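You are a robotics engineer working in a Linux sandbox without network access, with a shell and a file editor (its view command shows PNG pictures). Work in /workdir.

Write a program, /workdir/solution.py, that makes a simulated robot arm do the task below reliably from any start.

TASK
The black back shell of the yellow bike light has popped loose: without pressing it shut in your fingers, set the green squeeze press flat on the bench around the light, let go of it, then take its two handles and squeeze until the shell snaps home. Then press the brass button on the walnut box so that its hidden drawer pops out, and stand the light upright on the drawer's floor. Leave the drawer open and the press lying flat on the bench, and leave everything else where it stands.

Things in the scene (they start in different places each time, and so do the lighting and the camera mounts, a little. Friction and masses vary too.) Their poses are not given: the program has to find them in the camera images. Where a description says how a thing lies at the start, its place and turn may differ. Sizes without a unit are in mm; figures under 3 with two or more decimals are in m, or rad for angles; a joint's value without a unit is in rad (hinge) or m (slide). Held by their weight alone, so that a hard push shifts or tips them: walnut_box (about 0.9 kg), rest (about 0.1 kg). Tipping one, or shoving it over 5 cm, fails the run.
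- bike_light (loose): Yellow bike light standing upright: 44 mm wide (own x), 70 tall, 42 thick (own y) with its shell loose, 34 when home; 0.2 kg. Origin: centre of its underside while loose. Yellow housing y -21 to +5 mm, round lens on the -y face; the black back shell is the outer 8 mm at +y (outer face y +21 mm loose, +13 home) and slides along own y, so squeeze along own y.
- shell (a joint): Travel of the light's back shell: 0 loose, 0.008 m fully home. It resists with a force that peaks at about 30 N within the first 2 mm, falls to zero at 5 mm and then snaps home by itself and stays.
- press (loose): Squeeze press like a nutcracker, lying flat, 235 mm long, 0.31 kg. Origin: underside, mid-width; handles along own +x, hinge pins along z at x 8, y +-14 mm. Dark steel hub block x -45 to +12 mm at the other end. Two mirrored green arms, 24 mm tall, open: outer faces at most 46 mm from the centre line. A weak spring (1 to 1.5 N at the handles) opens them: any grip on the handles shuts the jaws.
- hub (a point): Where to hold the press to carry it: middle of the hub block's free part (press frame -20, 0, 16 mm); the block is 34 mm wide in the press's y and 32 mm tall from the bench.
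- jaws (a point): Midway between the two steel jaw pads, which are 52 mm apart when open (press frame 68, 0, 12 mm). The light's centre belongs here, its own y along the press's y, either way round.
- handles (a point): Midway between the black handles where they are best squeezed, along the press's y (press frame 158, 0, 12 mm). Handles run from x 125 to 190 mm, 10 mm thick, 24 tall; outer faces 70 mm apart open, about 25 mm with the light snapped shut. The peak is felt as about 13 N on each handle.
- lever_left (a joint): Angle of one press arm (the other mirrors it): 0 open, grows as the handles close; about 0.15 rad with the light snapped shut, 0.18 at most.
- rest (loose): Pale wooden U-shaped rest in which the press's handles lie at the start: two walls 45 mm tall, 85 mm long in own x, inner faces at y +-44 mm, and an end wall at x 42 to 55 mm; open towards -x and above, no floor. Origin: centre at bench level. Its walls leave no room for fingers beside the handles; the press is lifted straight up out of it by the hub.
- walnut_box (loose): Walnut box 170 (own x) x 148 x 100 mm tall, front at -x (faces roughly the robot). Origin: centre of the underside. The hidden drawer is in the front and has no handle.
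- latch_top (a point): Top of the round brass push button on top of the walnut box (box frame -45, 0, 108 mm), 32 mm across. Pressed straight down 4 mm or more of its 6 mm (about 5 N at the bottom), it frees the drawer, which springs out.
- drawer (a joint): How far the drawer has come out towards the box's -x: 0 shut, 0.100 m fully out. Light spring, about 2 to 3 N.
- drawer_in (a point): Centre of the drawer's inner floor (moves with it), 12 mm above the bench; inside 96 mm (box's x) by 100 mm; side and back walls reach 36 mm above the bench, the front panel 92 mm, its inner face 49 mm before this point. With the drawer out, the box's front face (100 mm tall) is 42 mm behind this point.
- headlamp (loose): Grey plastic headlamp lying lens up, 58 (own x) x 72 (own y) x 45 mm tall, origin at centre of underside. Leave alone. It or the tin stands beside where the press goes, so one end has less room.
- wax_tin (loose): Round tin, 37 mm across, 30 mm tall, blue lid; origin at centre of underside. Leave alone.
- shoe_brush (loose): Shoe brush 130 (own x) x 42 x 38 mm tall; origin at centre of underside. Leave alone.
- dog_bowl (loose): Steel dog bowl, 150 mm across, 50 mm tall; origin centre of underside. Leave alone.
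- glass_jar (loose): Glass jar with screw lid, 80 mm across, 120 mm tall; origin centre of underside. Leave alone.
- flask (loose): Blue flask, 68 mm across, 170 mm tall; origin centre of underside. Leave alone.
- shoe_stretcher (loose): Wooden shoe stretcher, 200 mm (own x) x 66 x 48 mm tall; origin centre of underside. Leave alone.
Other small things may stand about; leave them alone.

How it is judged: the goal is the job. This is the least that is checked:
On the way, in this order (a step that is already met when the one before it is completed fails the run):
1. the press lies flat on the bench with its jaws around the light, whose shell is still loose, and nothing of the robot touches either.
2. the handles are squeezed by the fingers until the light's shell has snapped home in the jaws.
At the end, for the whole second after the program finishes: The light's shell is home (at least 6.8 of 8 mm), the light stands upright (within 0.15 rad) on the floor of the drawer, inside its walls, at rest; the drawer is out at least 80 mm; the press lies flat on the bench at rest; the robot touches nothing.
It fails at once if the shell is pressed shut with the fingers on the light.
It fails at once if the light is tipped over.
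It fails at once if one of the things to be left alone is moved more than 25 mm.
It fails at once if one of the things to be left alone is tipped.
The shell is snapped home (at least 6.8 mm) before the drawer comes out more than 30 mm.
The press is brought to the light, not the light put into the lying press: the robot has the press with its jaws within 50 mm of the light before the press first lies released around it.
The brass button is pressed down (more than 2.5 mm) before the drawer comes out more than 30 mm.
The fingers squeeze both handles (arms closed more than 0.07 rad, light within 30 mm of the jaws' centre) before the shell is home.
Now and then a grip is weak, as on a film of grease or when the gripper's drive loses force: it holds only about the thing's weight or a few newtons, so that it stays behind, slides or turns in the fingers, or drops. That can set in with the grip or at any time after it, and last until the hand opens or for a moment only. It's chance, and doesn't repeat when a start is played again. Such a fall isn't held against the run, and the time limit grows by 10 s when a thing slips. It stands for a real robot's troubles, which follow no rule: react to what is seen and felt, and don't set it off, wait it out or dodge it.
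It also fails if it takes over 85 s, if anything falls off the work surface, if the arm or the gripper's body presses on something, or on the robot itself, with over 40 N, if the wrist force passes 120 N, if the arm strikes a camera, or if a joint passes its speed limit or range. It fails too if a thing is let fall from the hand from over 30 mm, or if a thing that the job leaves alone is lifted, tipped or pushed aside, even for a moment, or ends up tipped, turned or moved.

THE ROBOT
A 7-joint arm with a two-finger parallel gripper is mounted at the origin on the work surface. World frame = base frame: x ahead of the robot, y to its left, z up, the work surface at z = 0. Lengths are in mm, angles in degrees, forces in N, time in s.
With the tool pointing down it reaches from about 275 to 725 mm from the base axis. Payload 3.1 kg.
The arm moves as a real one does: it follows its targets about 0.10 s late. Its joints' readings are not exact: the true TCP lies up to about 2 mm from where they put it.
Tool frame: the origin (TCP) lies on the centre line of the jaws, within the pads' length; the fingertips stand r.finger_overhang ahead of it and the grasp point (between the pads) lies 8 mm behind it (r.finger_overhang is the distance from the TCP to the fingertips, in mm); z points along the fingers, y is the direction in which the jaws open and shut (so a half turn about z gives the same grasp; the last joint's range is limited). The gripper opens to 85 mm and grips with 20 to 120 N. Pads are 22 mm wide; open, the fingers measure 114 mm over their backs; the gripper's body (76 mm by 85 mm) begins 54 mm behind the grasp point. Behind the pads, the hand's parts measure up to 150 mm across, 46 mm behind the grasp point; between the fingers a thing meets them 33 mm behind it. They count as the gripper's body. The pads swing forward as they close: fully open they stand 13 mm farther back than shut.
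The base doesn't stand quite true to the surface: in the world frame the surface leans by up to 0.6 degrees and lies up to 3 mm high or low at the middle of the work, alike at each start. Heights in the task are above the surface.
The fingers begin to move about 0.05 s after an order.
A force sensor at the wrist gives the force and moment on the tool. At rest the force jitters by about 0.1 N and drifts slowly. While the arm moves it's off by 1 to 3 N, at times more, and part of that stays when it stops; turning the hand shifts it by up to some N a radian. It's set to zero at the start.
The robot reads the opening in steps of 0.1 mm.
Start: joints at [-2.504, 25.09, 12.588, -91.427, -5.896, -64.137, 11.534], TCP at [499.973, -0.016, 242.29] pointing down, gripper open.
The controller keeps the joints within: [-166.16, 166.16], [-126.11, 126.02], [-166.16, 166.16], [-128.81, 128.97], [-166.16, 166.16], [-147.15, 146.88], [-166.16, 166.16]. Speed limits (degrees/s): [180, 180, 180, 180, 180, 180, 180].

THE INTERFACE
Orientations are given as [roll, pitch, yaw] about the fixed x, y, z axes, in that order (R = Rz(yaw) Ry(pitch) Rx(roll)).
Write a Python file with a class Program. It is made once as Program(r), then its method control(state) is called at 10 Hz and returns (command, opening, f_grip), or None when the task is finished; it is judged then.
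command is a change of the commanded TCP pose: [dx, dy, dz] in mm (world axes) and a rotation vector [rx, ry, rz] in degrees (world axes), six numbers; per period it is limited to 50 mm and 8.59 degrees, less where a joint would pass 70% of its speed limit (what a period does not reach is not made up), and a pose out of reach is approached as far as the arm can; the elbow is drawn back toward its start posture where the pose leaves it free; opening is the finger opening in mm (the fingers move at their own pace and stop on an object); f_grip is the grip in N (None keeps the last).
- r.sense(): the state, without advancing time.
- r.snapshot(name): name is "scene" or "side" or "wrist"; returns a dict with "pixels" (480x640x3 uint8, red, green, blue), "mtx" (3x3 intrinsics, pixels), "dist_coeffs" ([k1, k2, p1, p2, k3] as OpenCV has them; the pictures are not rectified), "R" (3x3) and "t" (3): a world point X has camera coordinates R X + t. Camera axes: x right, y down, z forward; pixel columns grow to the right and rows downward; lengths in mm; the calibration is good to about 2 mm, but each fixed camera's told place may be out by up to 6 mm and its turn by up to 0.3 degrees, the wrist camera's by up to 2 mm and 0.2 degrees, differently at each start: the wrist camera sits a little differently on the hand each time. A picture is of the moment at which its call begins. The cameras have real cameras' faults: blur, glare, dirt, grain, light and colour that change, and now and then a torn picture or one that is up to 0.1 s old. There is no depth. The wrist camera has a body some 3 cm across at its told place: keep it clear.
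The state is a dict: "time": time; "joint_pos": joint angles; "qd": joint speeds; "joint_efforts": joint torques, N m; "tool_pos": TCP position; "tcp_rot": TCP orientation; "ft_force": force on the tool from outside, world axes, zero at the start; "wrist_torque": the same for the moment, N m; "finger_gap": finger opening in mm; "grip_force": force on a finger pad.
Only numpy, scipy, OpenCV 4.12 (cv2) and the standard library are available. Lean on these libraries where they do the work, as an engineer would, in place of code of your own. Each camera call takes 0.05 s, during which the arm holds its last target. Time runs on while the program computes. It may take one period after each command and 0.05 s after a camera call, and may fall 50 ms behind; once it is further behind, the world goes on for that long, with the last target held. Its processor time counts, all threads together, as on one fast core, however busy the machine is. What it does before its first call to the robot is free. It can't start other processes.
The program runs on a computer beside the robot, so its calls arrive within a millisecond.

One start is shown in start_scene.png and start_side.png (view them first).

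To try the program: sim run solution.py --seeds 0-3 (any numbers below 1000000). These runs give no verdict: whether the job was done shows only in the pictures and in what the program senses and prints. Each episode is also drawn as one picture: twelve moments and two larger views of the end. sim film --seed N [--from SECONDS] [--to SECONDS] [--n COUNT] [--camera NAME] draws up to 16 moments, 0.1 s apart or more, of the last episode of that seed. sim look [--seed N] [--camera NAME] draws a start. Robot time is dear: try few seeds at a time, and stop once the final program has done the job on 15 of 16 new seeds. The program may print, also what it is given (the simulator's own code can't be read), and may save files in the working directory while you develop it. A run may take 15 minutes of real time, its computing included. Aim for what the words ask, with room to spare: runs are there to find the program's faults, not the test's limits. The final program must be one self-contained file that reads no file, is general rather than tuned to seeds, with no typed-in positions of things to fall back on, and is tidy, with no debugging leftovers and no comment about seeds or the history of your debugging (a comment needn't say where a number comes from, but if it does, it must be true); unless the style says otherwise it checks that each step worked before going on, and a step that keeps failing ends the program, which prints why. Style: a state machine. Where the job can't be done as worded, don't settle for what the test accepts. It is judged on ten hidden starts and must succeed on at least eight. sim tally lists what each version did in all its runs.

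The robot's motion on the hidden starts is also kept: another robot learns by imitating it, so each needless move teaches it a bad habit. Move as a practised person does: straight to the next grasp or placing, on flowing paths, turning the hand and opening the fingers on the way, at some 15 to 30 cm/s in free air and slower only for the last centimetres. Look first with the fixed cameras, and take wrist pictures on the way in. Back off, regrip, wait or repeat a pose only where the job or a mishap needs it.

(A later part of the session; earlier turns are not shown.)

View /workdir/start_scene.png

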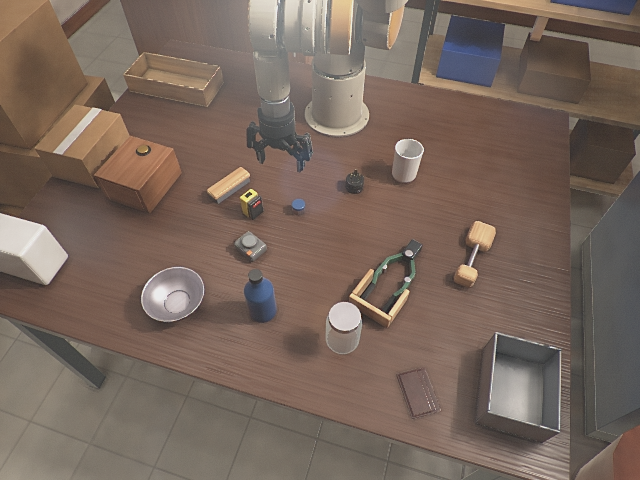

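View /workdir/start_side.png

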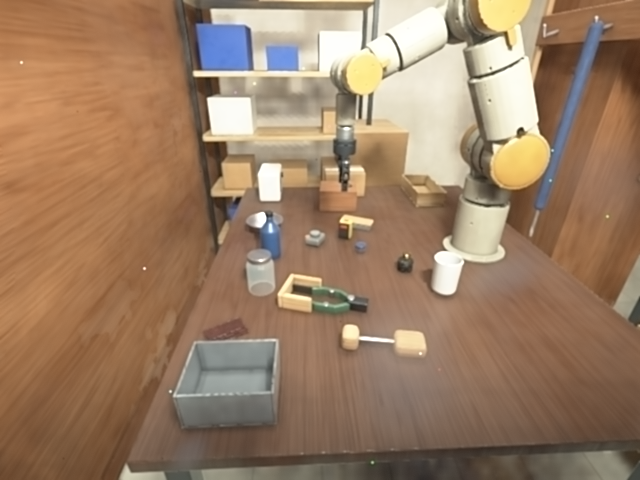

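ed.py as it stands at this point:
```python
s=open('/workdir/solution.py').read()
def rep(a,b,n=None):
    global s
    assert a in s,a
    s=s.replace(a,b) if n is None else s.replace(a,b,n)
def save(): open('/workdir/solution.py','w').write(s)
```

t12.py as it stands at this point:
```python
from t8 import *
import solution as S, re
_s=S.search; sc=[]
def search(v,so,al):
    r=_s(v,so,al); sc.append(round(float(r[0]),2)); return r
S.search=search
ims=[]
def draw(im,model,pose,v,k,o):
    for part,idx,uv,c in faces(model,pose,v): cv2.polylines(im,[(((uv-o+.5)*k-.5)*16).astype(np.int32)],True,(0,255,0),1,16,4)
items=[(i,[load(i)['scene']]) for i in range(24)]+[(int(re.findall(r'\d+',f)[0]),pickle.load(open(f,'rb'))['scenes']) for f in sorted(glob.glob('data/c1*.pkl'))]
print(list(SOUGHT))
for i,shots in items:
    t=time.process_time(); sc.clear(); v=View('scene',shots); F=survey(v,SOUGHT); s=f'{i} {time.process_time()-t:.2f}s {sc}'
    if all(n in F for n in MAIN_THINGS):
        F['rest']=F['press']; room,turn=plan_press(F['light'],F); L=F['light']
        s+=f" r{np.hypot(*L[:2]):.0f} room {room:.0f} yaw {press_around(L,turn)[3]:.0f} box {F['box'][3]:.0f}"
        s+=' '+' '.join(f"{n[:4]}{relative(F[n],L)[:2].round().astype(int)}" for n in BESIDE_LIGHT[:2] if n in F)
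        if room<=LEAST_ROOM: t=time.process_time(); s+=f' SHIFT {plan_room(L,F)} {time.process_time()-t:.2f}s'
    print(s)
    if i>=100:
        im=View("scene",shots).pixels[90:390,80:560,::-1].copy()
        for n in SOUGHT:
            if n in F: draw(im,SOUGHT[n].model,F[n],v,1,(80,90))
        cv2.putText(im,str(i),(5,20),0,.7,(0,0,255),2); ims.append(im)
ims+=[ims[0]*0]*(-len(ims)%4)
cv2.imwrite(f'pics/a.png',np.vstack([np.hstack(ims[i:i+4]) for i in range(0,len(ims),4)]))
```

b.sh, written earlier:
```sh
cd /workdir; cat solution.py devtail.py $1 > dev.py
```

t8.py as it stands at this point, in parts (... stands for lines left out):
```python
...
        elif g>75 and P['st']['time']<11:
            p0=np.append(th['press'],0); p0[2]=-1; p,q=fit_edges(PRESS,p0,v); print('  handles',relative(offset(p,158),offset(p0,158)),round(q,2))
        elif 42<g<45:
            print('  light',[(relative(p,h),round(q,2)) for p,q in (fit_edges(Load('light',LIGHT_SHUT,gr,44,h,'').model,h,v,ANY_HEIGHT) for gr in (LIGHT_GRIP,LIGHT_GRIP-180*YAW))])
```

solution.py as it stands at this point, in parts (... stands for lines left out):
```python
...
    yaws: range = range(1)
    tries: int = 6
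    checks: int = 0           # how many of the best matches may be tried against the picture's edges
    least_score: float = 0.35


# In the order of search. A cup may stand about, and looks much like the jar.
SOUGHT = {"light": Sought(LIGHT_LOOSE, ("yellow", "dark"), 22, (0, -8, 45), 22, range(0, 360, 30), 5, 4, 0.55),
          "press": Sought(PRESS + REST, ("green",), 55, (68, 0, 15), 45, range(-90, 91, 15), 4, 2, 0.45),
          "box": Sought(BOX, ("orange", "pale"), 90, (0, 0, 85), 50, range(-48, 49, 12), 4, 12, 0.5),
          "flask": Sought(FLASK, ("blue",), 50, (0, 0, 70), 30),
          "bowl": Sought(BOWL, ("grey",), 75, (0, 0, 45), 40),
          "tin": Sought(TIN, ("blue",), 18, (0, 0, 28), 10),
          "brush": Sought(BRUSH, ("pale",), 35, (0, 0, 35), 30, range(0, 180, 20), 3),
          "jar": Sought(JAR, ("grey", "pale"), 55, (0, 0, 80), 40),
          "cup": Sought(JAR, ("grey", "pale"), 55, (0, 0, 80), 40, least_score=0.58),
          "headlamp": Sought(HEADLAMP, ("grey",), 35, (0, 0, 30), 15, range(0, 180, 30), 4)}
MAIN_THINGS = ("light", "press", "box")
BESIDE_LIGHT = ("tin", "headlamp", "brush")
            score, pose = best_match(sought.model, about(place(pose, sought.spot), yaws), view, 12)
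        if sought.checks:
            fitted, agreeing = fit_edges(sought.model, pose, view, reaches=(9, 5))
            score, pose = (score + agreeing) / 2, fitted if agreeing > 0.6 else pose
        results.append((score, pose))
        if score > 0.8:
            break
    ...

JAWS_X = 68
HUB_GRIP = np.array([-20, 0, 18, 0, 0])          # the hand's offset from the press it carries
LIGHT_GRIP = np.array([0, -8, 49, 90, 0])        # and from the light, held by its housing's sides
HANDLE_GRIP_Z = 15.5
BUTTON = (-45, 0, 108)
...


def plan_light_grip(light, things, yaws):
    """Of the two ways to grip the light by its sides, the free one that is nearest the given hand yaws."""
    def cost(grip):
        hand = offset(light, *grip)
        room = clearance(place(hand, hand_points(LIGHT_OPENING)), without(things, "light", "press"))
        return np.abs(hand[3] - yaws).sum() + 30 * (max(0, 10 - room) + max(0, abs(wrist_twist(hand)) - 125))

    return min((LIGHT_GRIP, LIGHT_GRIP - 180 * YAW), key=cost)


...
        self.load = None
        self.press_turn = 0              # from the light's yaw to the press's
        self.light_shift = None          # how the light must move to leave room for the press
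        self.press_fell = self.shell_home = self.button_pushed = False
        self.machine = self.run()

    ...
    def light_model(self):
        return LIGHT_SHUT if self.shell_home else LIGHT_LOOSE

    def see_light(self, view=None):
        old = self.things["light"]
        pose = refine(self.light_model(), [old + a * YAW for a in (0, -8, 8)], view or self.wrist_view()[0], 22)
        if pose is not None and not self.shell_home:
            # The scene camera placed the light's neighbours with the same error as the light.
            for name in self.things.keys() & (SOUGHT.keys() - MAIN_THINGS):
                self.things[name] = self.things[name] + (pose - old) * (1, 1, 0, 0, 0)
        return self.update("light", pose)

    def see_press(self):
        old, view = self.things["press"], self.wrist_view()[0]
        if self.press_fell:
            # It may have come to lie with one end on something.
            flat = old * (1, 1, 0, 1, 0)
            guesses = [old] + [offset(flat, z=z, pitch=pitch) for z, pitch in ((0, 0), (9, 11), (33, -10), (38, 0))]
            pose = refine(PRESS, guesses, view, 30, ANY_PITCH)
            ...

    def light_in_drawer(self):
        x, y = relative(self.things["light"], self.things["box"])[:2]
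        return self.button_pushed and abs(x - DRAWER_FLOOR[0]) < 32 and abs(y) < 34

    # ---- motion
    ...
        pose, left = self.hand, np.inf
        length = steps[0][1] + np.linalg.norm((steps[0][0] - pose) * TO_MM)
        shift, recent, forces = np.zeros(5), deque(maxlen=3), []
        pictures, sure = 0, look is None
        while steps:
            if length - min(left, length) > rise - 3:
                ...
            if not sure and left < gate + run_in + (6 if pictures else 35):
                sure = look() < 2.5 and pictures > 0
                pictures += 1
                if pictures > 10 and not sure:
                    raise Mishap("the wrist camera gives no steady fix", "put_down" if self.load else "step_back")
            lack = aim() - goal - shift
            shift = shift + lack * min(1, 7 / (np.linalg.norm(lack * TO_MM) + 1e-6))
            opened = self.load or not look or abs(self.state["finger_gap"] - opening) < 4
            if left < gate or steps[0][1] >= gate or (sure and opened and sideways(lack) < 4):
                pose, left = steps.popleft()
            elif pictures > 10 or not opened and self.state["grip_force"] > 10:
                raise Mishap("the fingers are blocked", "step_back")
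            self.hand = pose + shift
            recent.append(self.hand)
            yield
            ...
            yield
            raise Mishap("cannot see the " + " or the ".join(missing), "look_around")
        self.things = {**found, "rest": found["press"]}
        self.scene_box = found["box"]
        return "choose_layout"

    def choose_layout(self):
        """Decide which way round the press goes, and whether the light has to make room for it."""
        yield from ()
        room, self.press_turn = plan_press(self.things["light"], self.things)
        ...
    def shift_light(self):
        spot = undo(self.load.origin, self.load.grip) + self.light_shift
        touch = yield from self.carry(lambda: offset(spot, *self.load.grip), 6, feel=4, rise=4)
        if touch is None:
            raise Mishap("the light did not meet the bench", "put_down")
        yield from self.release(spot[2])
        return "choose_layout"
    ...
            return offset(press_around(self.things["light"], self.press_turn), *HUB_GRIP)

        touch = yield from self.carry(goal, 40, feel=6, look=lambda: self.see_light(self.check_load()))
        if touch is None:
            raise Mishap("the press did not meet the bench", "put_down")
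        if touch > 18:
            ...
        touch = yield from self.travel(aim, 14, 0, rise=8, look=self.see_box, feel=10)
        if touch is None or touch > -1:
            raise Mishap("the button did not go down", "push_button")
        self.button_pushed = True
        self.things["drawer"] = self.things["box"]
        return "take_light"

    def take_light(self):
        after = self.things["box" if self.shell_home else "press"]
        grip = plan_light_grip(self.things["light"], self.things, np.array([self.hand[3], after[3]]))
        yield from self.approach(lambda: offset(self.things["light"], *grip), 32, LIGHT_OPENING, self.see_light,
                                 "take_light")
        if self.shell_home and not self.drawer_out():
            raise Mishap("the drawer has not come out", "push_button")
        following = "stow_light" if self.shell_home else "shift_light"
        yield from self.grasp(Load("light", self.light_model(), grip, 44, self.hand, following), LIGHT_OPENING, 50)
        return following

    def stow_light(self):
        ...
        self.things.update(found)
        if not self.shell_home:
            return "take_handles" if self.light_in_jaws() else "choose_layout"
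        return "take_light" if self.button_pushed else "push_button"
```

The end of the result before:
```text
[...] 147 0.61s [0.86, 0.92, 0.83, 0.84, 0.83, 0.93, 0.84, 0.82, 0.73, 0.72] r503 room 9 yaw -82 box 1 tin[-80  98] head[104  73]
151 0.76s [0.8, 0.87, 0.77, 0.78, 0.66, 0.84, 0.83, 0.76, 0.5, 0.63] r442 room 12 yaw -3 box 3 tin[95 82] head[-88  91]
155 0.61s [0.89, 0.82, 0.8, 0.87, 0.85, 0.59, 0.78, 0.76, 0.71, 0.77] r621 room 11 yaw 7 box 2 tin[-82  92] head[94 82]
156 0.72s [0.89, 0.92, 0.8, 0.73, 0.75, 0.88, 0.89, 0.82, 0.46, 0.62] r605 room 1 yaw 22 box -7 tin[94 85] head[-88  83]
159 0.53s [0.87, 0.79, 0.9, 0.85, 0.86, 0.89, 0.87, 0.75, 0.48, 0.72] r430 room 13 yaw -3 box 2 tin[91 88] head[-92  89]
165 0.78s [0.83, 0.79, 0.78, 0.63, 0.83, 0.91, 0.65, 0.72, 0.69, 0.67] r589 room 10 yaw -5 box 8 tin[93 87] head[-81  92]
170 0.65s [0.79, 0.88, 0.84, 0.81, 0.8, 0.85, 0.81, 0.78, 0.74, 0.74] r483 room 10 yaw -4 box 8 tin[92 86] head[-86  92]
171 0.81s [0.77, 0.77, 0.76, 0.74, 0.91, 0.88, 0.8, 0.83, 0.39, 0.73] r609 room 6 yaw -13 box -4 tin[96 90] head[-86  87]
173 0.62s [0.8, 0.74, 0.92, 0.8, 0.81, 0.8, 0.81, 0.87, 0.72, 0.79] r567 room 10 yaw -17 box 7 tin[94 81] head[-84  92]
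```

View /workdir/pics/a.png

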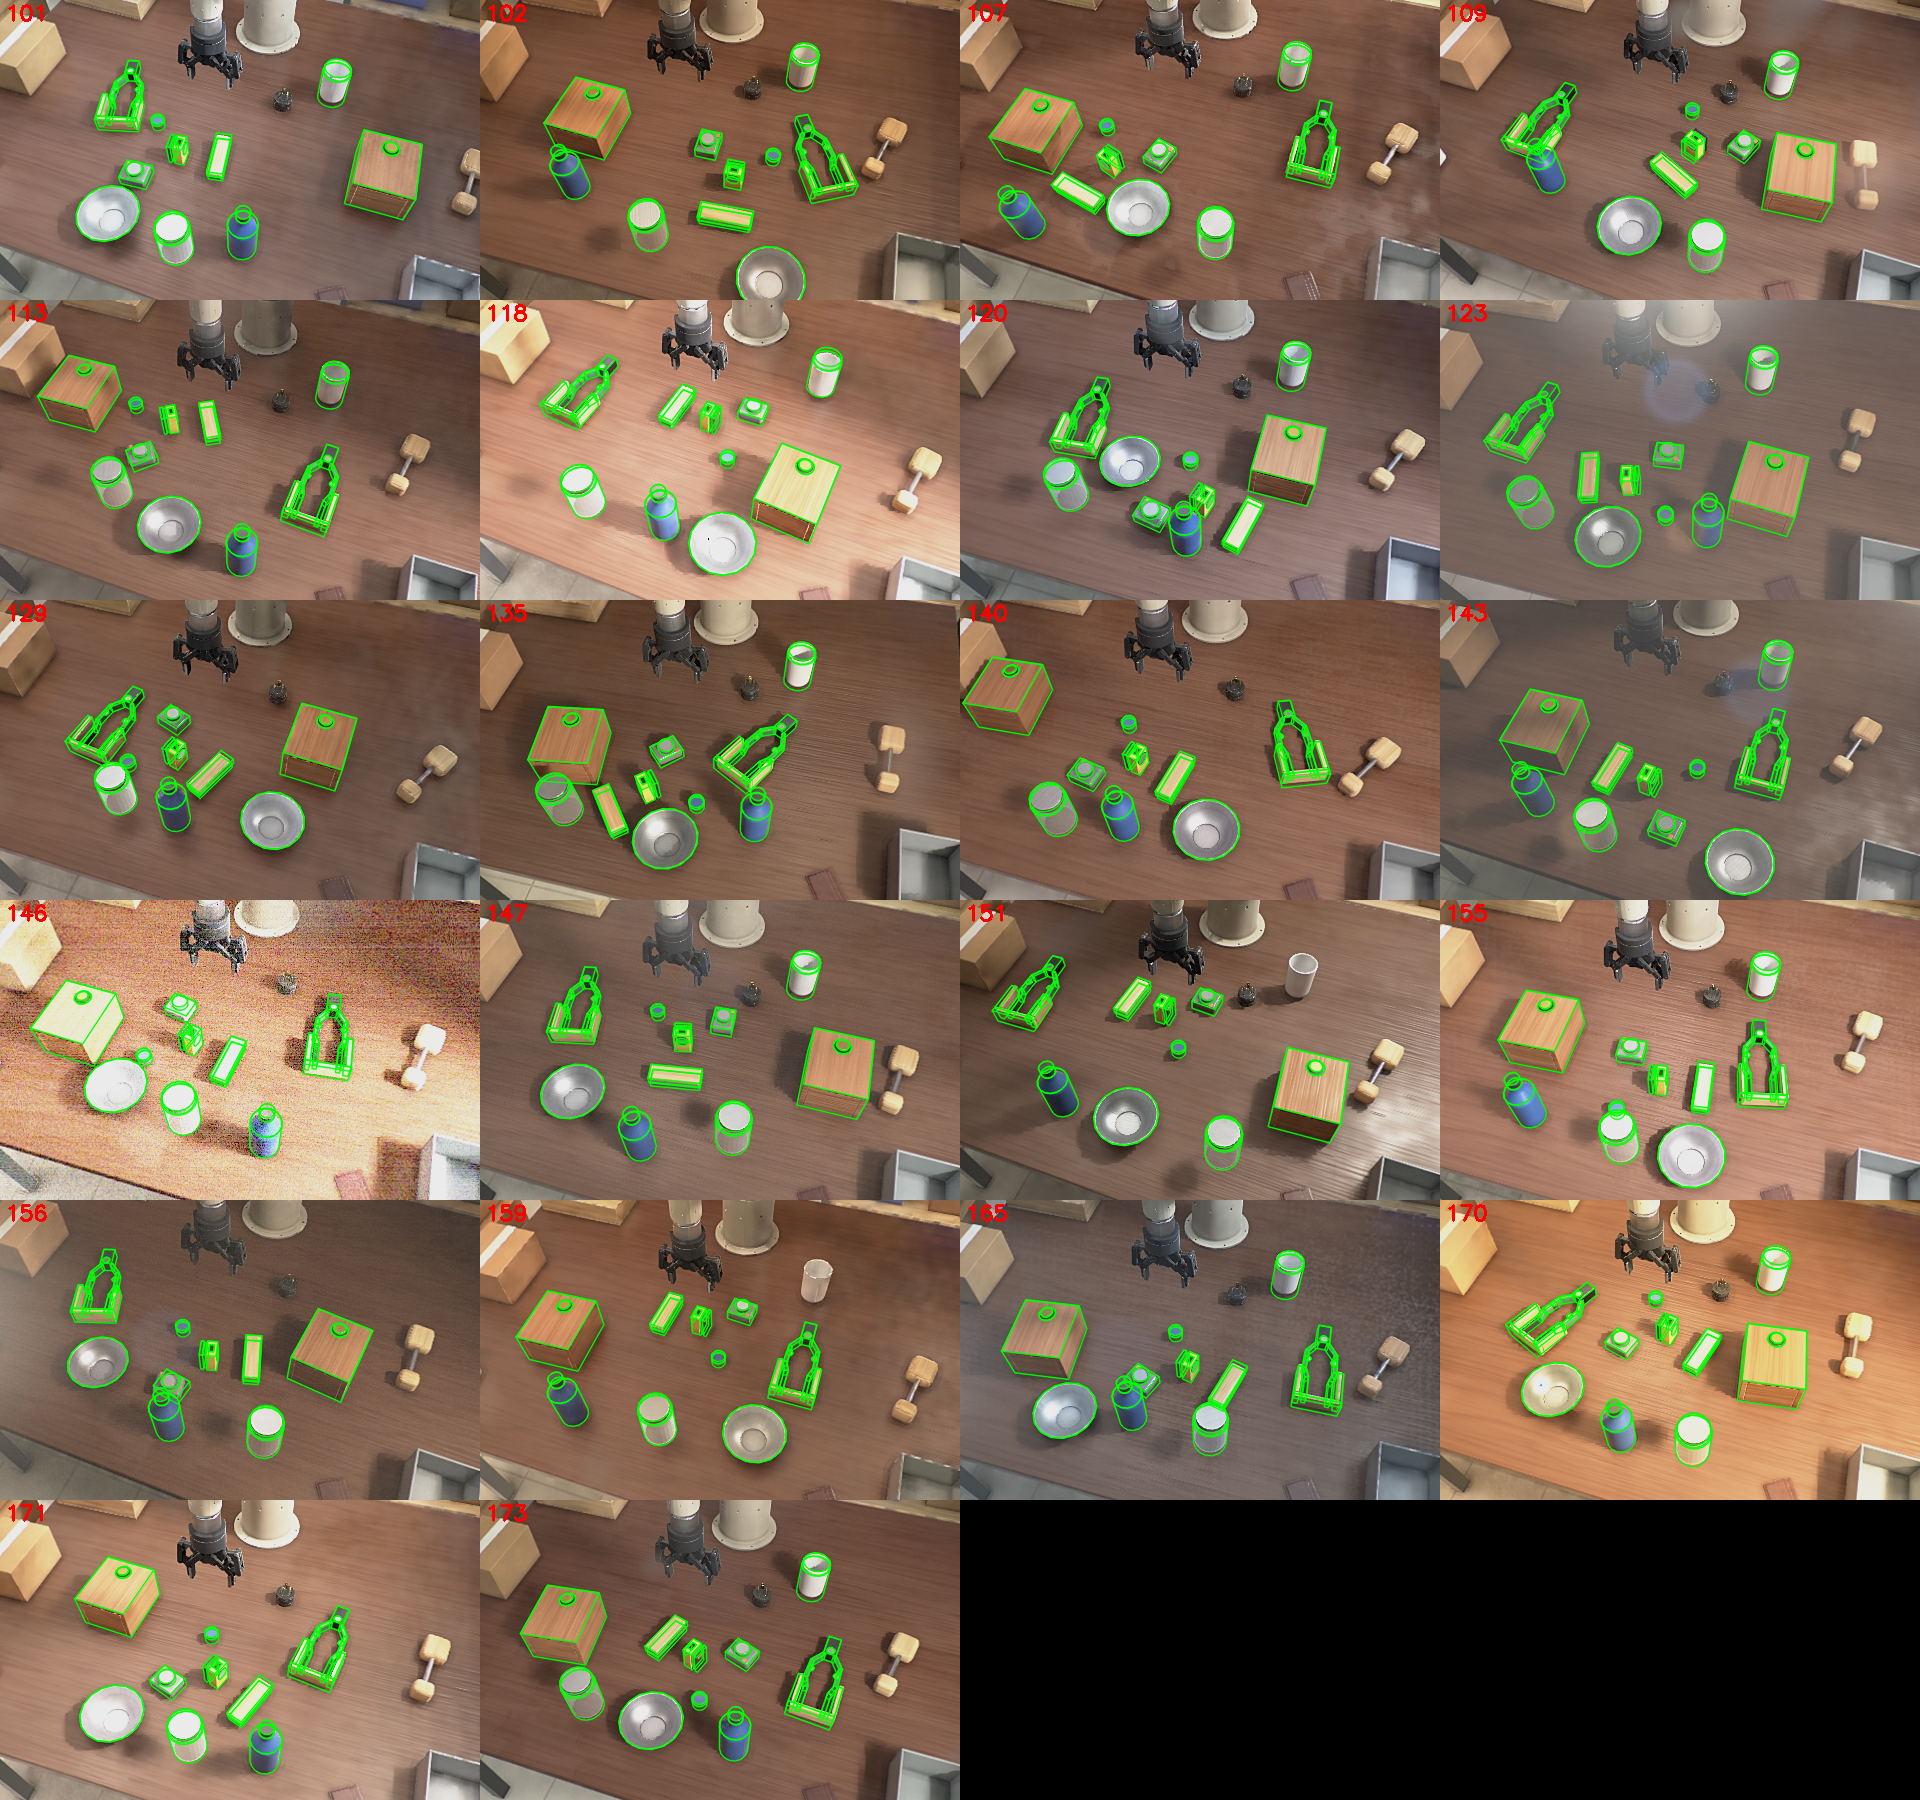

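```bash
cd /workdir; python3 - <<'E'
from ed import *
import ed
rep('''            score, pose = (score + agreeing) / 2, fitted if agreeing > 0.6 else pose
''','''            score, pose = score + sought.edge_weight * (agreeing - score), fitted if agreeing > 0.6 else pose
''')
rep('''    least_score: float = 0.35
''','''    edge_weight: float = 0.5
    least_score: float = 0.35
''')
rep('range(0, 360, 30), 5, 4, 0.55),','range(0, 360, 30), tries=5, checks=4,\n                          edge_weight=0.15, least_score=0.45),')
rep('range(-90, 91, 15), 4, 2, 0.45),','range(-90, 91, 15), tries=4, checks=2,\n                          least_score=0.45),')
rep('range(-48, 49, 12), 4, 12, 0.5),','range(-48, 49, 12), tries=4, checks=12,\n                        least_score=0.5),')
rep('range(0, 180, 20), 3)','range(0, 180, 20), tries=3)')
rep('range(0, 180, 30), 4)','range(0, 180, 30), tries=4)')
s=ed.s; a=s.index('    def see_light');b=s.index('    def see_press')
ed.s=s[:a]+'''    def see_light(self, view=None):
        old = self.things["light"]
        reversed_ = offset(old, 0, 2 * LIGHT_GRIP[1], yaw=180)     # the scene camera can mistake front for back
        guesses = [old + a * YAW for a in (0, -9, 9)] + [reversed_]
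        pose = refine(self.light_model(), guesses, view or self.wrist_view()[0], 22)
        if pose is not None and abs(relative(pose, old)[3]) > 90:
            self.press_turn += 180
        elif pose is not None and not self.shell_home:
            # The scene camera placed the light's neighbours with the same error as the light.
            for name in self.things.keys() & (SOUGHT.keys() - MAIN_THINGS):
                self.things[name] = self.things[name] + (pose - old) * (1, 1, 0, 0, 0)
        return self.update("light", pose)

'''+s[b:]
rep('''        self.scene_box = found["box"]
''','''        self.scene_box = found["box"]
        view = self.wrist_view()[0]
        if view.sees(place(found["light"], grid((-25, 25), (-25, 25), 70))).all():
            self.see_light(view)
''')
rep('''    return min((LIGHT_GRIP, LIGHT_GRIP - 180 * YAW), key=cost)''','''    return min(LIGHT_GRIPS, key=cost)''')
rep('''LIGHT_GRIP = np.array([0, -8, 49, 90, 0])        # and from the light, held by its housing's sides''','''LIGHT_GRIPS = np.array([(0, -8, 49, 90, 0), (0, -8, 49, -90, 0)])   # and from the light, held by its housing's sides''')
rep('offset(old, 0, 2 * LIGHT_GRIP[1], yaw=180)     #','offset(old, 0, -16, yaw=180)     #')
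rep('''        grip = plan_light_grip(self.things["light"], self.things, np.array([self.hand[3], after[3]]))
        yield from self.approach(lambda: offset(self.things["light"], *grip), 32, LIGHT_OPENING, self.see_light,
                                 "take_light")
        if self.shell_home and not self.drawer_out():
            raise Mishap("the drawer has not come out", "push_button")
        following = "stow_light" if self.shell_home else "shift_light"
        yield from self.grasp(Load("light", self.light_model(), grip, 44, self.hand, following), LIGHT_OPENING, 50)
''','''        yaw = plan_light_grip(self.things["light"], self.things, np.array([self.hand[3], after[3]]))

        def grip():
            return min(LIGHT_GRIPS, key=lambda g: abs(offset(self.things["light"], *g)[3] - yaw))

        yield from self.approach(lambda: offset(self.things["light"], *grip()), 32, LIGHT_OPENING, self.see_light,
                                 "take_light")
        # If the drawer still cannot be seen after a second push, feeling for its floor settles the matter.
        if self.shell_home and self.pushes < 2 and not self.drawer_out():
            raise Mishap("cannot see that the drawer has come out", "push_button")
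        following = "stow_light" if self.shell_home else "shift_light"
        yield from self.grasp(Load("light", self.light_model(), grip(), 44, self.hand, following), LIGHT_OPENING, 50)
''')
rep('''    """Of the two ways to grip the light by its sides, the free one that is nearest the given hand yaws."""
    def cost(grip):
        hand = offset(light, *grip)
''','''    """The hand's yaw for gripping the light by its sides: of the two ways, the free one nearest the given yaws."""
    def cost(hand):
''')
rep('return min(LIGHT_GRIPS, key=cost)','return min((offset(light, *grip) for grip in LIGHT_GRIPS), key=cost)[3]')
rep('self.press_fell = self.shell_home = self.button_pushed = False','self.press_fell = self.shell_home = False\n        self.pushes = 0                  # of the button')
rep('self.button_pushed = True','self.pushes += 1')
rep('return self.button_pushed and abs','return self.pushes > 0 and abs')
rep('''        return "take_light" if self.button_pushed else "push_button"''','''        if self.light_in_drawer():
            return "done"
        return "take_light" if self.pushes else "push_button"''')
rep('''        if touch is None:
            raise Mishap("the light did not meet the drawer's floor", "put_down")''','''        if touch is None or touch < -8:
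            raise Mishap("the light did not meet the drawer's floor", "put_down")''')
rep('''                if pictures > 10 and not sure:
                    raise Mishap("the wrist camera gives no steady fix", "put_down" if self.load else "step_back")
''','')
rep('''            elif pictures > 10 or not opened and self.state["grip_force"] > 10:
                raise Mishap("the fingers are blocked", "step_back")
''','''            elif (waited := waited + 1) > 10:
                reason = "the wrist camera gives no steady fix" if opened else "the fingers do not open"
                raise Mishap(reason, "put_down" if self.load else "step_back")
''')
rep('pictures, sure = 0, look is None','pictures, waited, sure = 0, 0, look is None')
save()
E
sed -i 's/LIGHT_GRIP,LIGHT_GRIP-180\*YAW/*LIGHT_GRIPS,/' t8.py; OMP_NUM_THREADS=1 python3 t12.py | awk '{print $1,$3,$4,$5,$(NF-3),$(NF-2),$(NF-1),$NF}' | tail -22;  sh b.sh; sim run dev.py --seeds 14,107,135,146 > log3.txt; cat log3.txt
```

```text
101 [0.75, 0.83, 0.89, tin[93 89] head[-89 88]
102 [0.7, 0.85, 0.86, tin[87 90] head[-90 90]
107 [0.75, 0.8, 0.88, -81.6 0. ] 0.02s
109 [0.7, 0.78, 0.75, tin[-96 83] head[88 92]
113 [0.84, 0.72, 0.74, tin[93 88] head[-96 90]
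118 [0.67, 0.85, 0.68, tin[93 89] head[-83 91]
120 [0.63, 0.84, 0.72, 25.5 0. ] 0.05s
123 [0.85, 0.84, 0.93, 0. 0. 0.] 0.04s
129 [0.73, 0.8, 0.84, tin[-81 95] head[101 81]
135 [0.8, 0.85, 0.89, 0. 0. 0.] 0.06s
140 [0.78, 0.85, 0.76, tin[98 82] head[-86 96]
143 [0.71, 0.7, 0.71, tin[-89 89] head[90 87]
146 [0.51, 0.75, 0.63, tin[-97 82] head[88 93]
147 [0.77, 0.92, 0.83, tin[-80 98] head[104 73]
151 [0.65, 0.87, 0.77, tin[95 82] head[-88 91]
155 [0.81, 0.82, 0.8, tin[-82 92] head[94 82]
156 [0.81, 0.92, 0.8, tin[94 85] head[-88 83]
159 [0.79, 0.79, 0.9, tin[91 88] head[-92 89]
165 [0.74, 0.79, 0.78, tin[93 87] head[-81 92]
170 [0.73, 0.88, 0.84, tin[92 86] head[-86 92]
171 [0.66, 0.77, 0.76, tin[96 90] head[-86 87]
173 [0.69, 0.74, 0.92, tin[91 86] head[-88 89]
seed 14: ran (34.94 s, 0.64 s of it while the program computed)
  peaks (forces smoothed over 0.04 s; joint_speed as a share of its limit): {'wrist_N': 27.36, 'joint_speed': 0.36}
  printed:
      0.0 >> look_around 
      0.0 >> choose_layout 
      0.0 >> take_light 
      2.5   see light [ 658.5  -23.4    0.  -183.3    0. ] 9.6 [0.93]
      2.8   see light [659.  -23.8   0.  177.7   0. ] 1.1 [0.83]
      3.4   arrived [659.4 -15.8  49.   87.7   0. ] touch None [ 0.7  0.2 -0.9]
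      3.8   gap 43.3 53 [1.2 0.1 1.5]
      3.8 >> shift_light 
      4.9   arrived [614.4  -0.8  49.1  87.7   0. ] touch 0.1 [-1.   0.2  3.7]
      5.2   gap 66.0 0 [ 0.5 -0.  -0.3]
      5.2 >> choose_layout 
      5.2 >> take_press 180
      7.5   see press [ 378.8 -262.3   -0.8    5.7    0. ] 9.7 [0.86]
      7.7   see press [ 378.9 -262.4   -0.4    6.4    0. ] 0.4 [0.95]
      8.3   arrived [ 359.  -264.6   17.6    6.4    0. ] touch None [ 0.3  0.3 -1.1]
      8.7   gap 32.4 104 [ 1.9  2.9 24.9]
      8.7 >> lay_press 
      9.1   load [ 1.3 -0.   1.3  0.3  0. ] True [0.96]
     10.5   load [ 1.  -0.3  1.1  0.7  0. ] True [0.97]
     10.5   see light None inf [0.27]
     10.6   load [ 0.6 -0.2  0.5  0.4  0. ] True [0.99]
     10.6   see light [611.5  -6.7   0.  177.1   0. ] 1.9 [0.9]
     12.4   arrived [523.   -2.1  15.9  -3.2   0. ] touch -1.7 [-2.8  1.7 11.5]
     12.6   gap 48.0 0 [0.8 0.1 0.5]
     12.6 >> take_handles 
     13.8   see press [540.9  -3.8  -2.1  -3.8   0. ] 3.4 [0.85]
     13.9   see press [542.1  -4.   -2.1  -3.9   0. ] 1.2 [0.84]
     14.6   arrived [699.7 -14.6  14.3  -3.9   6. ] touch None [-0.4 -0.2 -1.9]
     14.6 >> squeeze 
     15.1   gap 29.4 42 [-3.3  1.5 23.6]
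     15.5   gap 77.5 0 [ 0.2 -0.3  0.2]
     15.5 >> push_button 
     17.1   see box [660.6 279.4  -1.9   8.2   0. ] 4.8 [0.86]
     17.3   see box [659.8 278.5  -3.7   7.    0. ] 1.8 [0.94]
     18.8   arrived [615.1 273.  110.8   7.    0. ] touch -4.5 [-3.8 -0.1 17. ]
     18.8 >> take_light 
     20.7   see light [612.8 -13.2  -2.1 176.5   0. ] 6.8 [0.79]
     20.9   see light [612.8 -13.7  -2.1 176.8   0. ] 0.6 [0.73]
     21.7   arrived [613.3  -5.7  46.9  86.8   0. ] touch None [ 0.7  0.2 -0.7]
     21.7   drawer False [0.6, 0.0, 0.65]
    In state take_light: cannot see that the drawer has come out; going on with push_button.
     21.7 >> push_button 
     23.9   see box [658.4 277.8  -2.8   7.6   0. ] 1.9 [0.94]
     24.2   see box [658.2 277.3  -3.6   7.    0. ] 0.9 [0.95]
     25.6   arrived [613.5 271.8 111.    7.    0. ] touch -4.3 [-5.5  0.8 11.1]
     25.6 >> take_light 
     27.5   see light [612.8 -13.2  -2.1 176.8   0. ] 0.5 [0.74]
     27.8   see light [613.2 -14.2  -2.1 178.6   0. ] 2.0 [0.82]
     28.5   arrived [613.4  -6.2  46.9  88.6   0. ] touch None [ 0.6  0.2 -1.4]
     28.9   gap 43.3 51 [ 0.7  0.  -2.2]
     28.9 >> stow_light 
     29.3   load [0. 0. 0. 0. 0.] True [1.0]
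     31.1   load [0. 0. 0. 0. 0.] True [0.92]
     31.2   load [0. 0. 0. 0. 0.] True [0.92]
     32.5   arrived [533.1 261.8  58.    7.    0. ] touch 0.6 [-2.2 -0.1  5.3]
     32.8   gap 66.0 0 [-0.1 -0.2 -0.4]
     32.8 >> check_stowed 
     33.6   see light [525.8 259.2   8.4  95.9   0. ] 0.7 [0.93]
    END check_stowed /workdir/data/run_16327.18.pkl
seed 107: ran (29.86 s, 0.61 s of it while the program computed)
  peaks (forces smoothed over 0.04 s; joint_speed as a share of its limit): {'wrist_N': 25.88, 'joint_speed': 0.33}
  printed:
      0.0 >> look_around 
      0.0 >> choose_layout 
      0.0 >> take_light 
      1.9   see light [ 655.3 -121.1    0.    75.5    0. ] 8.0 [0.85]
      2.2   see light [ 655.  -121.4    0.    76.1    0. ] 0.8 [0.85]
      2.8   arrived [ 662.7 -123.4   49.   -13.9    0. ] touch None [-0.1  0.3 -1.3]
      3.2   gap 43.3 53 [0.9 2.1 7.5]
      3.2 >> shift_light 
      5.4   arrived [ 609.2 -129.4   49.4  -95.5    0. ] touch 0.4 [-4.   2.7  8.8]
      5.7   gap 66.0 0 [-2.   0.1 -0.1]
      5.7 >> choose_layout 
      5.7 >> take_press 0
      8.7   see press [331.8 381.8  -3.8   0.9   0. ] 14.4 [0.81]
      9.0   see press [335.2 380.2  -1.8   0.9   0. ] 3.8 [0.76]
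      9.1   see press [334.3 380.2  -2.2  -0.2   0. ] 1.4 [0.94]
      9.7   arrived [314.3 380.2  15.8  -0.2   0. ] touch None [ 0.1  0.2 -0.9]
     10.1   gap 32.3 102 [ 0.9  0.5 -1.9]
     10.1 >> lay_press 
     10.5   load [ 0.  -0.2 -1.5 -0.1  0. ] True [0.96]
     12.6   load [-0.  -0.1 -1.5 -0.7  0. ] True [0.97]
     12.6   see light None inf [0.0]
     12.9   load [-0.7 -0.2 -2.8 -0.2  0. ] True [0.91]
     12.9   see light [ 610.7 -122.8    0.    -6.8    0. ] 1.3 [0.78]
     14.7   arrived [ 524.1 -112.3   18.    -6.5    0. ] touch -2.8 [-2.7  2.7 15.6]
     14.9   gap 48.0 0 [ 1.2 -0.2  1. ]
     14.9 >> take_handles 
     16.0   see press [ 540.5 -114.1   -3.2   -7.2    0. ] 3.1 [0.87]
     16.3   see press [ 542.8 -114.1   -3.2   -7.4    0. ] 2.4 [0.94]
     16.9   arrived [ 679.6 -131.9   13.2   -7.4    6. ] touch None [ 0.6 -0.7 -1.1]
     16.9 >> squeeze 
     17.4   gap 35.1 40 [-2.5  2.6 26. ]
     17.8   gap 77.9 0 [ 0.1 -0.3  0.4]
     17.8 >> push_button 
     19.1   see box [ 630.4 -339.9   -1.2   -2.8    0. ] 7.3 [0.96]
     19.4   see box [ 629.4 -339.8   -2.3   -1.8    0. ] 1.5 [1.0]
     20.6   arrived [ 584.4 -338.3  113.5   -1.8    0. ] touch -3.2 [ 1.1  3.1 10.2]
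     20.6 >> take_light 
     22.4   see light [ 609.7 -120.2   -3.2   -6.     0. ] 3.2 [1.0]
     22.7   see light [ 608.3 -137.1   -3.2  174.6    0. ] 106.7 [0.77]
     22.8   see light [ 610.  -121.2   -3.2   -5.     0. ] 105.8 [1.0]
     23.0   see light [ 610.1 -121.4   -3.2   -5.7    0. ] 0.6 [0.98]
     23.5   arrived [ 609.3 -129.4   45.8   84.3    0. ] touch None [ 0.7  2.7 -1.2]
     23.5   drawer True [0.82]
     24.0   gap 43.3 53 [1.2 2.1 3.8]
     24.0 >> stow_light 
     24.4   load [0. 0. 0. 0. 0.] True [1.0]
     26.2   load [0. 0. 0. 0. 0.] True [1.0]
     26.4   load [0. 0. 0. 0. 0.] True [1.0]
     27.5   arrived [ 495.4 -335.5   60.4   -1.8    0. ] touch 1.7 [-0.7  1.6  5.7]
     27.8   gap 66.0 0 [ 0.3  0.1 -0.5]
     27.8 >> check_stowed 
     28.5   see light [ 505.2 -335.1    9.7  -91.6    0. ] 2.3 [0.92]
    END check_stowed /workdir/data/run_16320.37.pkl
seed 135: ran (31.33 s, 0.58 s of it while the program computed)
  peaks (forces smoothed over 0.04 s; joint_speed as a share of its limit): {'wrist_N': 24.64, 'joint_speed': 0.42}
  printed:
      0.0 >> look_around 
      0.0 >> choose_layout 
      0.0 >> take_light 
      2.1   see light [683.9 -43.6   0.   42.1   0. ] 4.6 [0.92]
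      2.3   see light [ 694.3  -56.3    0.  -138.7    0. ] 106.1 [0.76]
      2.5   see light [683.4 -44.4   0.   45.4   0. ] 104.1 [0.68]
      2.6   see light [ 694.7  -56.6    0.  -138.2    0. ] 104.8 [0.79]
      2.8   see light [ 694.6  -56.8    0.  -138.5    0. ] 0.4 [0.77]
      3.2   arrived [689.3 -50.8  49.  -48.5   0. ] touch None [ 1.   0.5 -1.1]
      3.6   gap 43.3 54 [ 0.   2.7 15.9]
      3.6 >> shift_light 
      4.0   load [0. 0. 0. 0. 0.] True [0.94]
      5.8   arrived [449.3 -20.8  49.8 -48.5   0. ] touch 0.8 [0.  1.3 6.6]
      6.1   gap 66.0 0 [1.2 0.4 0.1]
      6.1 >> choose_layout 
      6.1 >> take_light 
      6.3   see light [444.5 -14.5   0.   48.1   0. ] 103.5 [0.65]
      6.5   see light [445.  -14.1   0.   46.4   0. ] 1.5 [0.67]
      7.3   arrived [450.8 -19.6  49.  -43.6   0. ] touch None [ 0.9 -0.2 -1.5]
      7.7   gap 44.1 51 [2.6 1.8 5.9]
      7.7 >> shift_light 
      8.6   arrived [435.8  -4.6  49.3 -43.6   0. ] touch 0.3 [-0.2  3.9 16.1]
      8.9   gap 66.0 0 [ 1.   0.6 -0.1]
      8.9 >> choose_layout 
      8.9 >> take_press 0
     10.4   see press [418.7 255.4  -3.6 -28.4   0. ] 3.9 [0.77]
     10.6   see press [419.5 255.2  -3.6 -29.4   0. ] 1.3 [0.83]
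     11.3   arrived [402.  265.   14.4 -29.4   0. ] touch None [ 1.2  0.4 -1.4]
     11.7   gap 32.4 103 [0.9 1.8 7. ]
     11.7 >> lay_press 
     12.1   load [ 2.   1.4 -0.5 -0.5  0. ] True [0.85]
     13.9   load [ 1.9  1.4 -1.2 -0.8  0. ] True [0.95]
     13.9   see light None inf [0.43]
     14.2   load [ 1.7  1.4 -1.4 -0.9  0. ] True [0.95]
     14.2   see light [428.8  -0.6   0.   41.7   0. ] 3.9 [0.68]
     14.3   load [ 1.5  1.2 -1.6 -0.7  0. ] True [0.94]
     14.3   see light [429.5   0.3   0.   41.6   0. ] 1.2 [0.77]
     16.2   arrived [363.4 -60.   16.4  42.2   0. ] touch -3.2 [-1.2 -0.6  6.2]
     16.4   gap 48.0 0 [ 0.4 -0.9  0.3]
     16.4 >> take_handles 
     17.6   see press [378.1 -46.4  -3.6  41.6   0. ] 1.9 [0.86]
     17.7   see press [378.1 -46.2  -3.6  41.5   0. ] 0.2 [0.85]
     18.4   arrived [496.5  58.5  11.9  41.5   0. ] touch None [-0.9 -0.9 -1.6]
     18.4 >> squeeze 
     18.9   gap 29.1 43 [-0.9  0.9 16.8]
     19.3   gap 77.3 0 [-0.5 -1.1 -0.3]
     19.3 >> push_button 
     21.1   see box [ 613.4 -274.6   -2.5    7.8    0. ] 7.3 [0.92]
     21.3   see box [ 612.8 -274.4   -3.5    8.4    0. ] 1.0 [0.93]
     22.6   arrived [ 568.3 -280.9  113.3    8.4    0. ] touch -2.2 [-2.3  2.8 13.8]
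     22.6 >> take_light 
     24.3   see light [429.    4.2  -3.6  41.7   0. ] 4.1 [0.86]
     24.5   see light [429.4   4.4  -3.6  42.3   0. ] 0.7 [0.86]
     25.3   arrived [434.8  -1.5  45.4 -47.7   0. ] touch None [ 1.2  0.9 -0.9]
     25.3   drawer True [1.0]
     25.7   gap 43.3 54 [ 1.1  3.5 21. ]
     25.7 >> stow_light 
     26.1   load [0. 0. 0. 0. 0.] True [0.98]
     27.6   load [0. 0. 0. 0. 0.] True [0.86]
     27.8   load [0. 0. 0. 0. 0.] True [0.82]
     28.9   arrived [ 488.1 -292.8   58.6    8.4    0. ] touch 1.0 [-0.2  0.2  3. ]
     29.2   gap 66.0 0 [-0.3 -0.1 -0.5]
     29.2 >> check_stowed 
     30.0   see light [ 478.2 -291.     8.5   98.7    0. ] 2.0 [0.6]
    END check_stowed /workdir/data/run_16321.29.pkl
seed 146: ran (23.44 s, 0.79 s of it while the program computed)
  peaks (forces smoothed over 0.04 s; joint_speed as a share of its limit): {'wrist_N': 26.96, 'joint_speed': 0.32}
  printed:
      0.0 >> look_around 
      0.0   see light [567.5 -57.5   0.  169.9   0. ] 9.3 [0.71, 0.74, 0.3, 0.46, 0.82, 0.82, 0.23, 0.21, 0.81, 0.41, 0.41, 0.41, 0.21, 0.35, 0.26, 0.25, 0.34, 0.39, 0.83]
      0.0 >> choose_layout 
      0.0 >> take_press 180
      2.5   see press [350.2 281.6  -1.7   6.7   0. ] 8.9 [0.68]
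      2.7   see press [351.1 282.1  -1.4   5.8   0. ] 1.5 [0.84]
      3.4   arrived [331.2 280.1  16.6   5.8   0. ] touch None [ 0.4 -0.4 -1.1]
      3.8   gap 32.3 101 [ 0.9 -0.2 -0.7]
      3.8 >> lay_press 
      4.2   load [-0.2 -1.2 -0.7 -0.3  0. ] True [0.91]
      5.7   load [-1.1 -1.2 -1.9 -0.7  0. ] True [0.87]
      5.7   see light [572.4 -46.2   0.  -16.    0. ] 99.3 [0.58]
      5.9   load [-1.3 -1.3 -2.3 -0.4  0. ] True [0.94]
      5.9   see light [567.9 -58.6   0.  169.5   0. ] 100.5 [0.97]
      6.0   load [-1.4 -1.3 -2.3 -0.4  0. ] True [0.95]
      6.0   see light [567.5 -58.2   0.  169.9   0. ] 0.8 [0.97]
      7.8   arrived [482.4 -41.7  18.1  -9.7   0. ] touch -2.3 [-4.4  3.7 22.3]
      8.0   gap 48.0 0 [ 1.  -0.3  1.2]
      8.0 >> take_handles 
      9.1   see press [496.9 -45.5  -2.7 -10.8   0. ] 4.7 [0.8]
      9.3   see press [499.1 -45.5  -2.7 -11.    0. ] 2.3 [0.92]
     10.0   arrived [654.2 -75.5  12.8 -11.    0. ] touch None [ 0.   0.1 -0.5]
     10.0 >> squeeze 
     10.5   gap 29.1 42 [-1.2  0.6 20.8]
     10.9   gap 77.3 0 [ 0.  -0.   0.6]
     10.9 >> push_button 
     12.4   see box [ 605.4 -353.1    0.4   -4.     0. ] 10.0 [0.93]
     12.6   see box [ 604.5 -353.1   -1.4   -3.2    0. ] 1.3 [0.94]
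     14.0   arrived [ 559.6 -350.6  113.7   -3.2    0. ] touch -3.9 [ 0.3  2.3 10.8]
     14.0 >> take_light 
     16.0   see light [566.8 -63.7  -2.7 169.9   0. ] 5.5 [0.8]
     16.2   see light [567.3 -64.8  -2.7 171.4   0. ] 2.0 [0.87]
     17.0   arrived [568.5 -56.9  46.3  81.4   0. ] touch None [ 3.4  1.  -0.9]
     17.0   drawer True [0.71]
     17.4   gap 43.3 52 [3.4 0.3 3.9]
     17.4 >> stow_light 
     17.8   load [0. 0. 0. 0. 0.] True [1.0]
     19.7   load [0. 0. 0. 0. 0.] True [0.99]
     19.9   load [0. 0. 0. 0. 0.] True [0.85]
     21.0   arrived [ 478.7 -346.1   61.    -3.2    0. ] touch 1.3 [-0.5  1.6  4.7]
     21.3   gap 66.0 0 [-0.1 -0.2  0.4]
     21.3 >> check_stowed 
     22.1   see light [ 470.7 -344.8   10.6   86.     0. ] 1.8 [0.88]
    END check_stowed /workdir/data/run_16312.17.pkl
seed 14 drawn, picture: /workdir/pics/film_65_14.png
seed 107 drawn, picture: /workdir/pics/film_65_107.png
seed 135 drawn, picture: /workdir/pics/film_65_135.png
seed 146 drawn, picture: /workdir/pics/film_65_146.png
4 run
```

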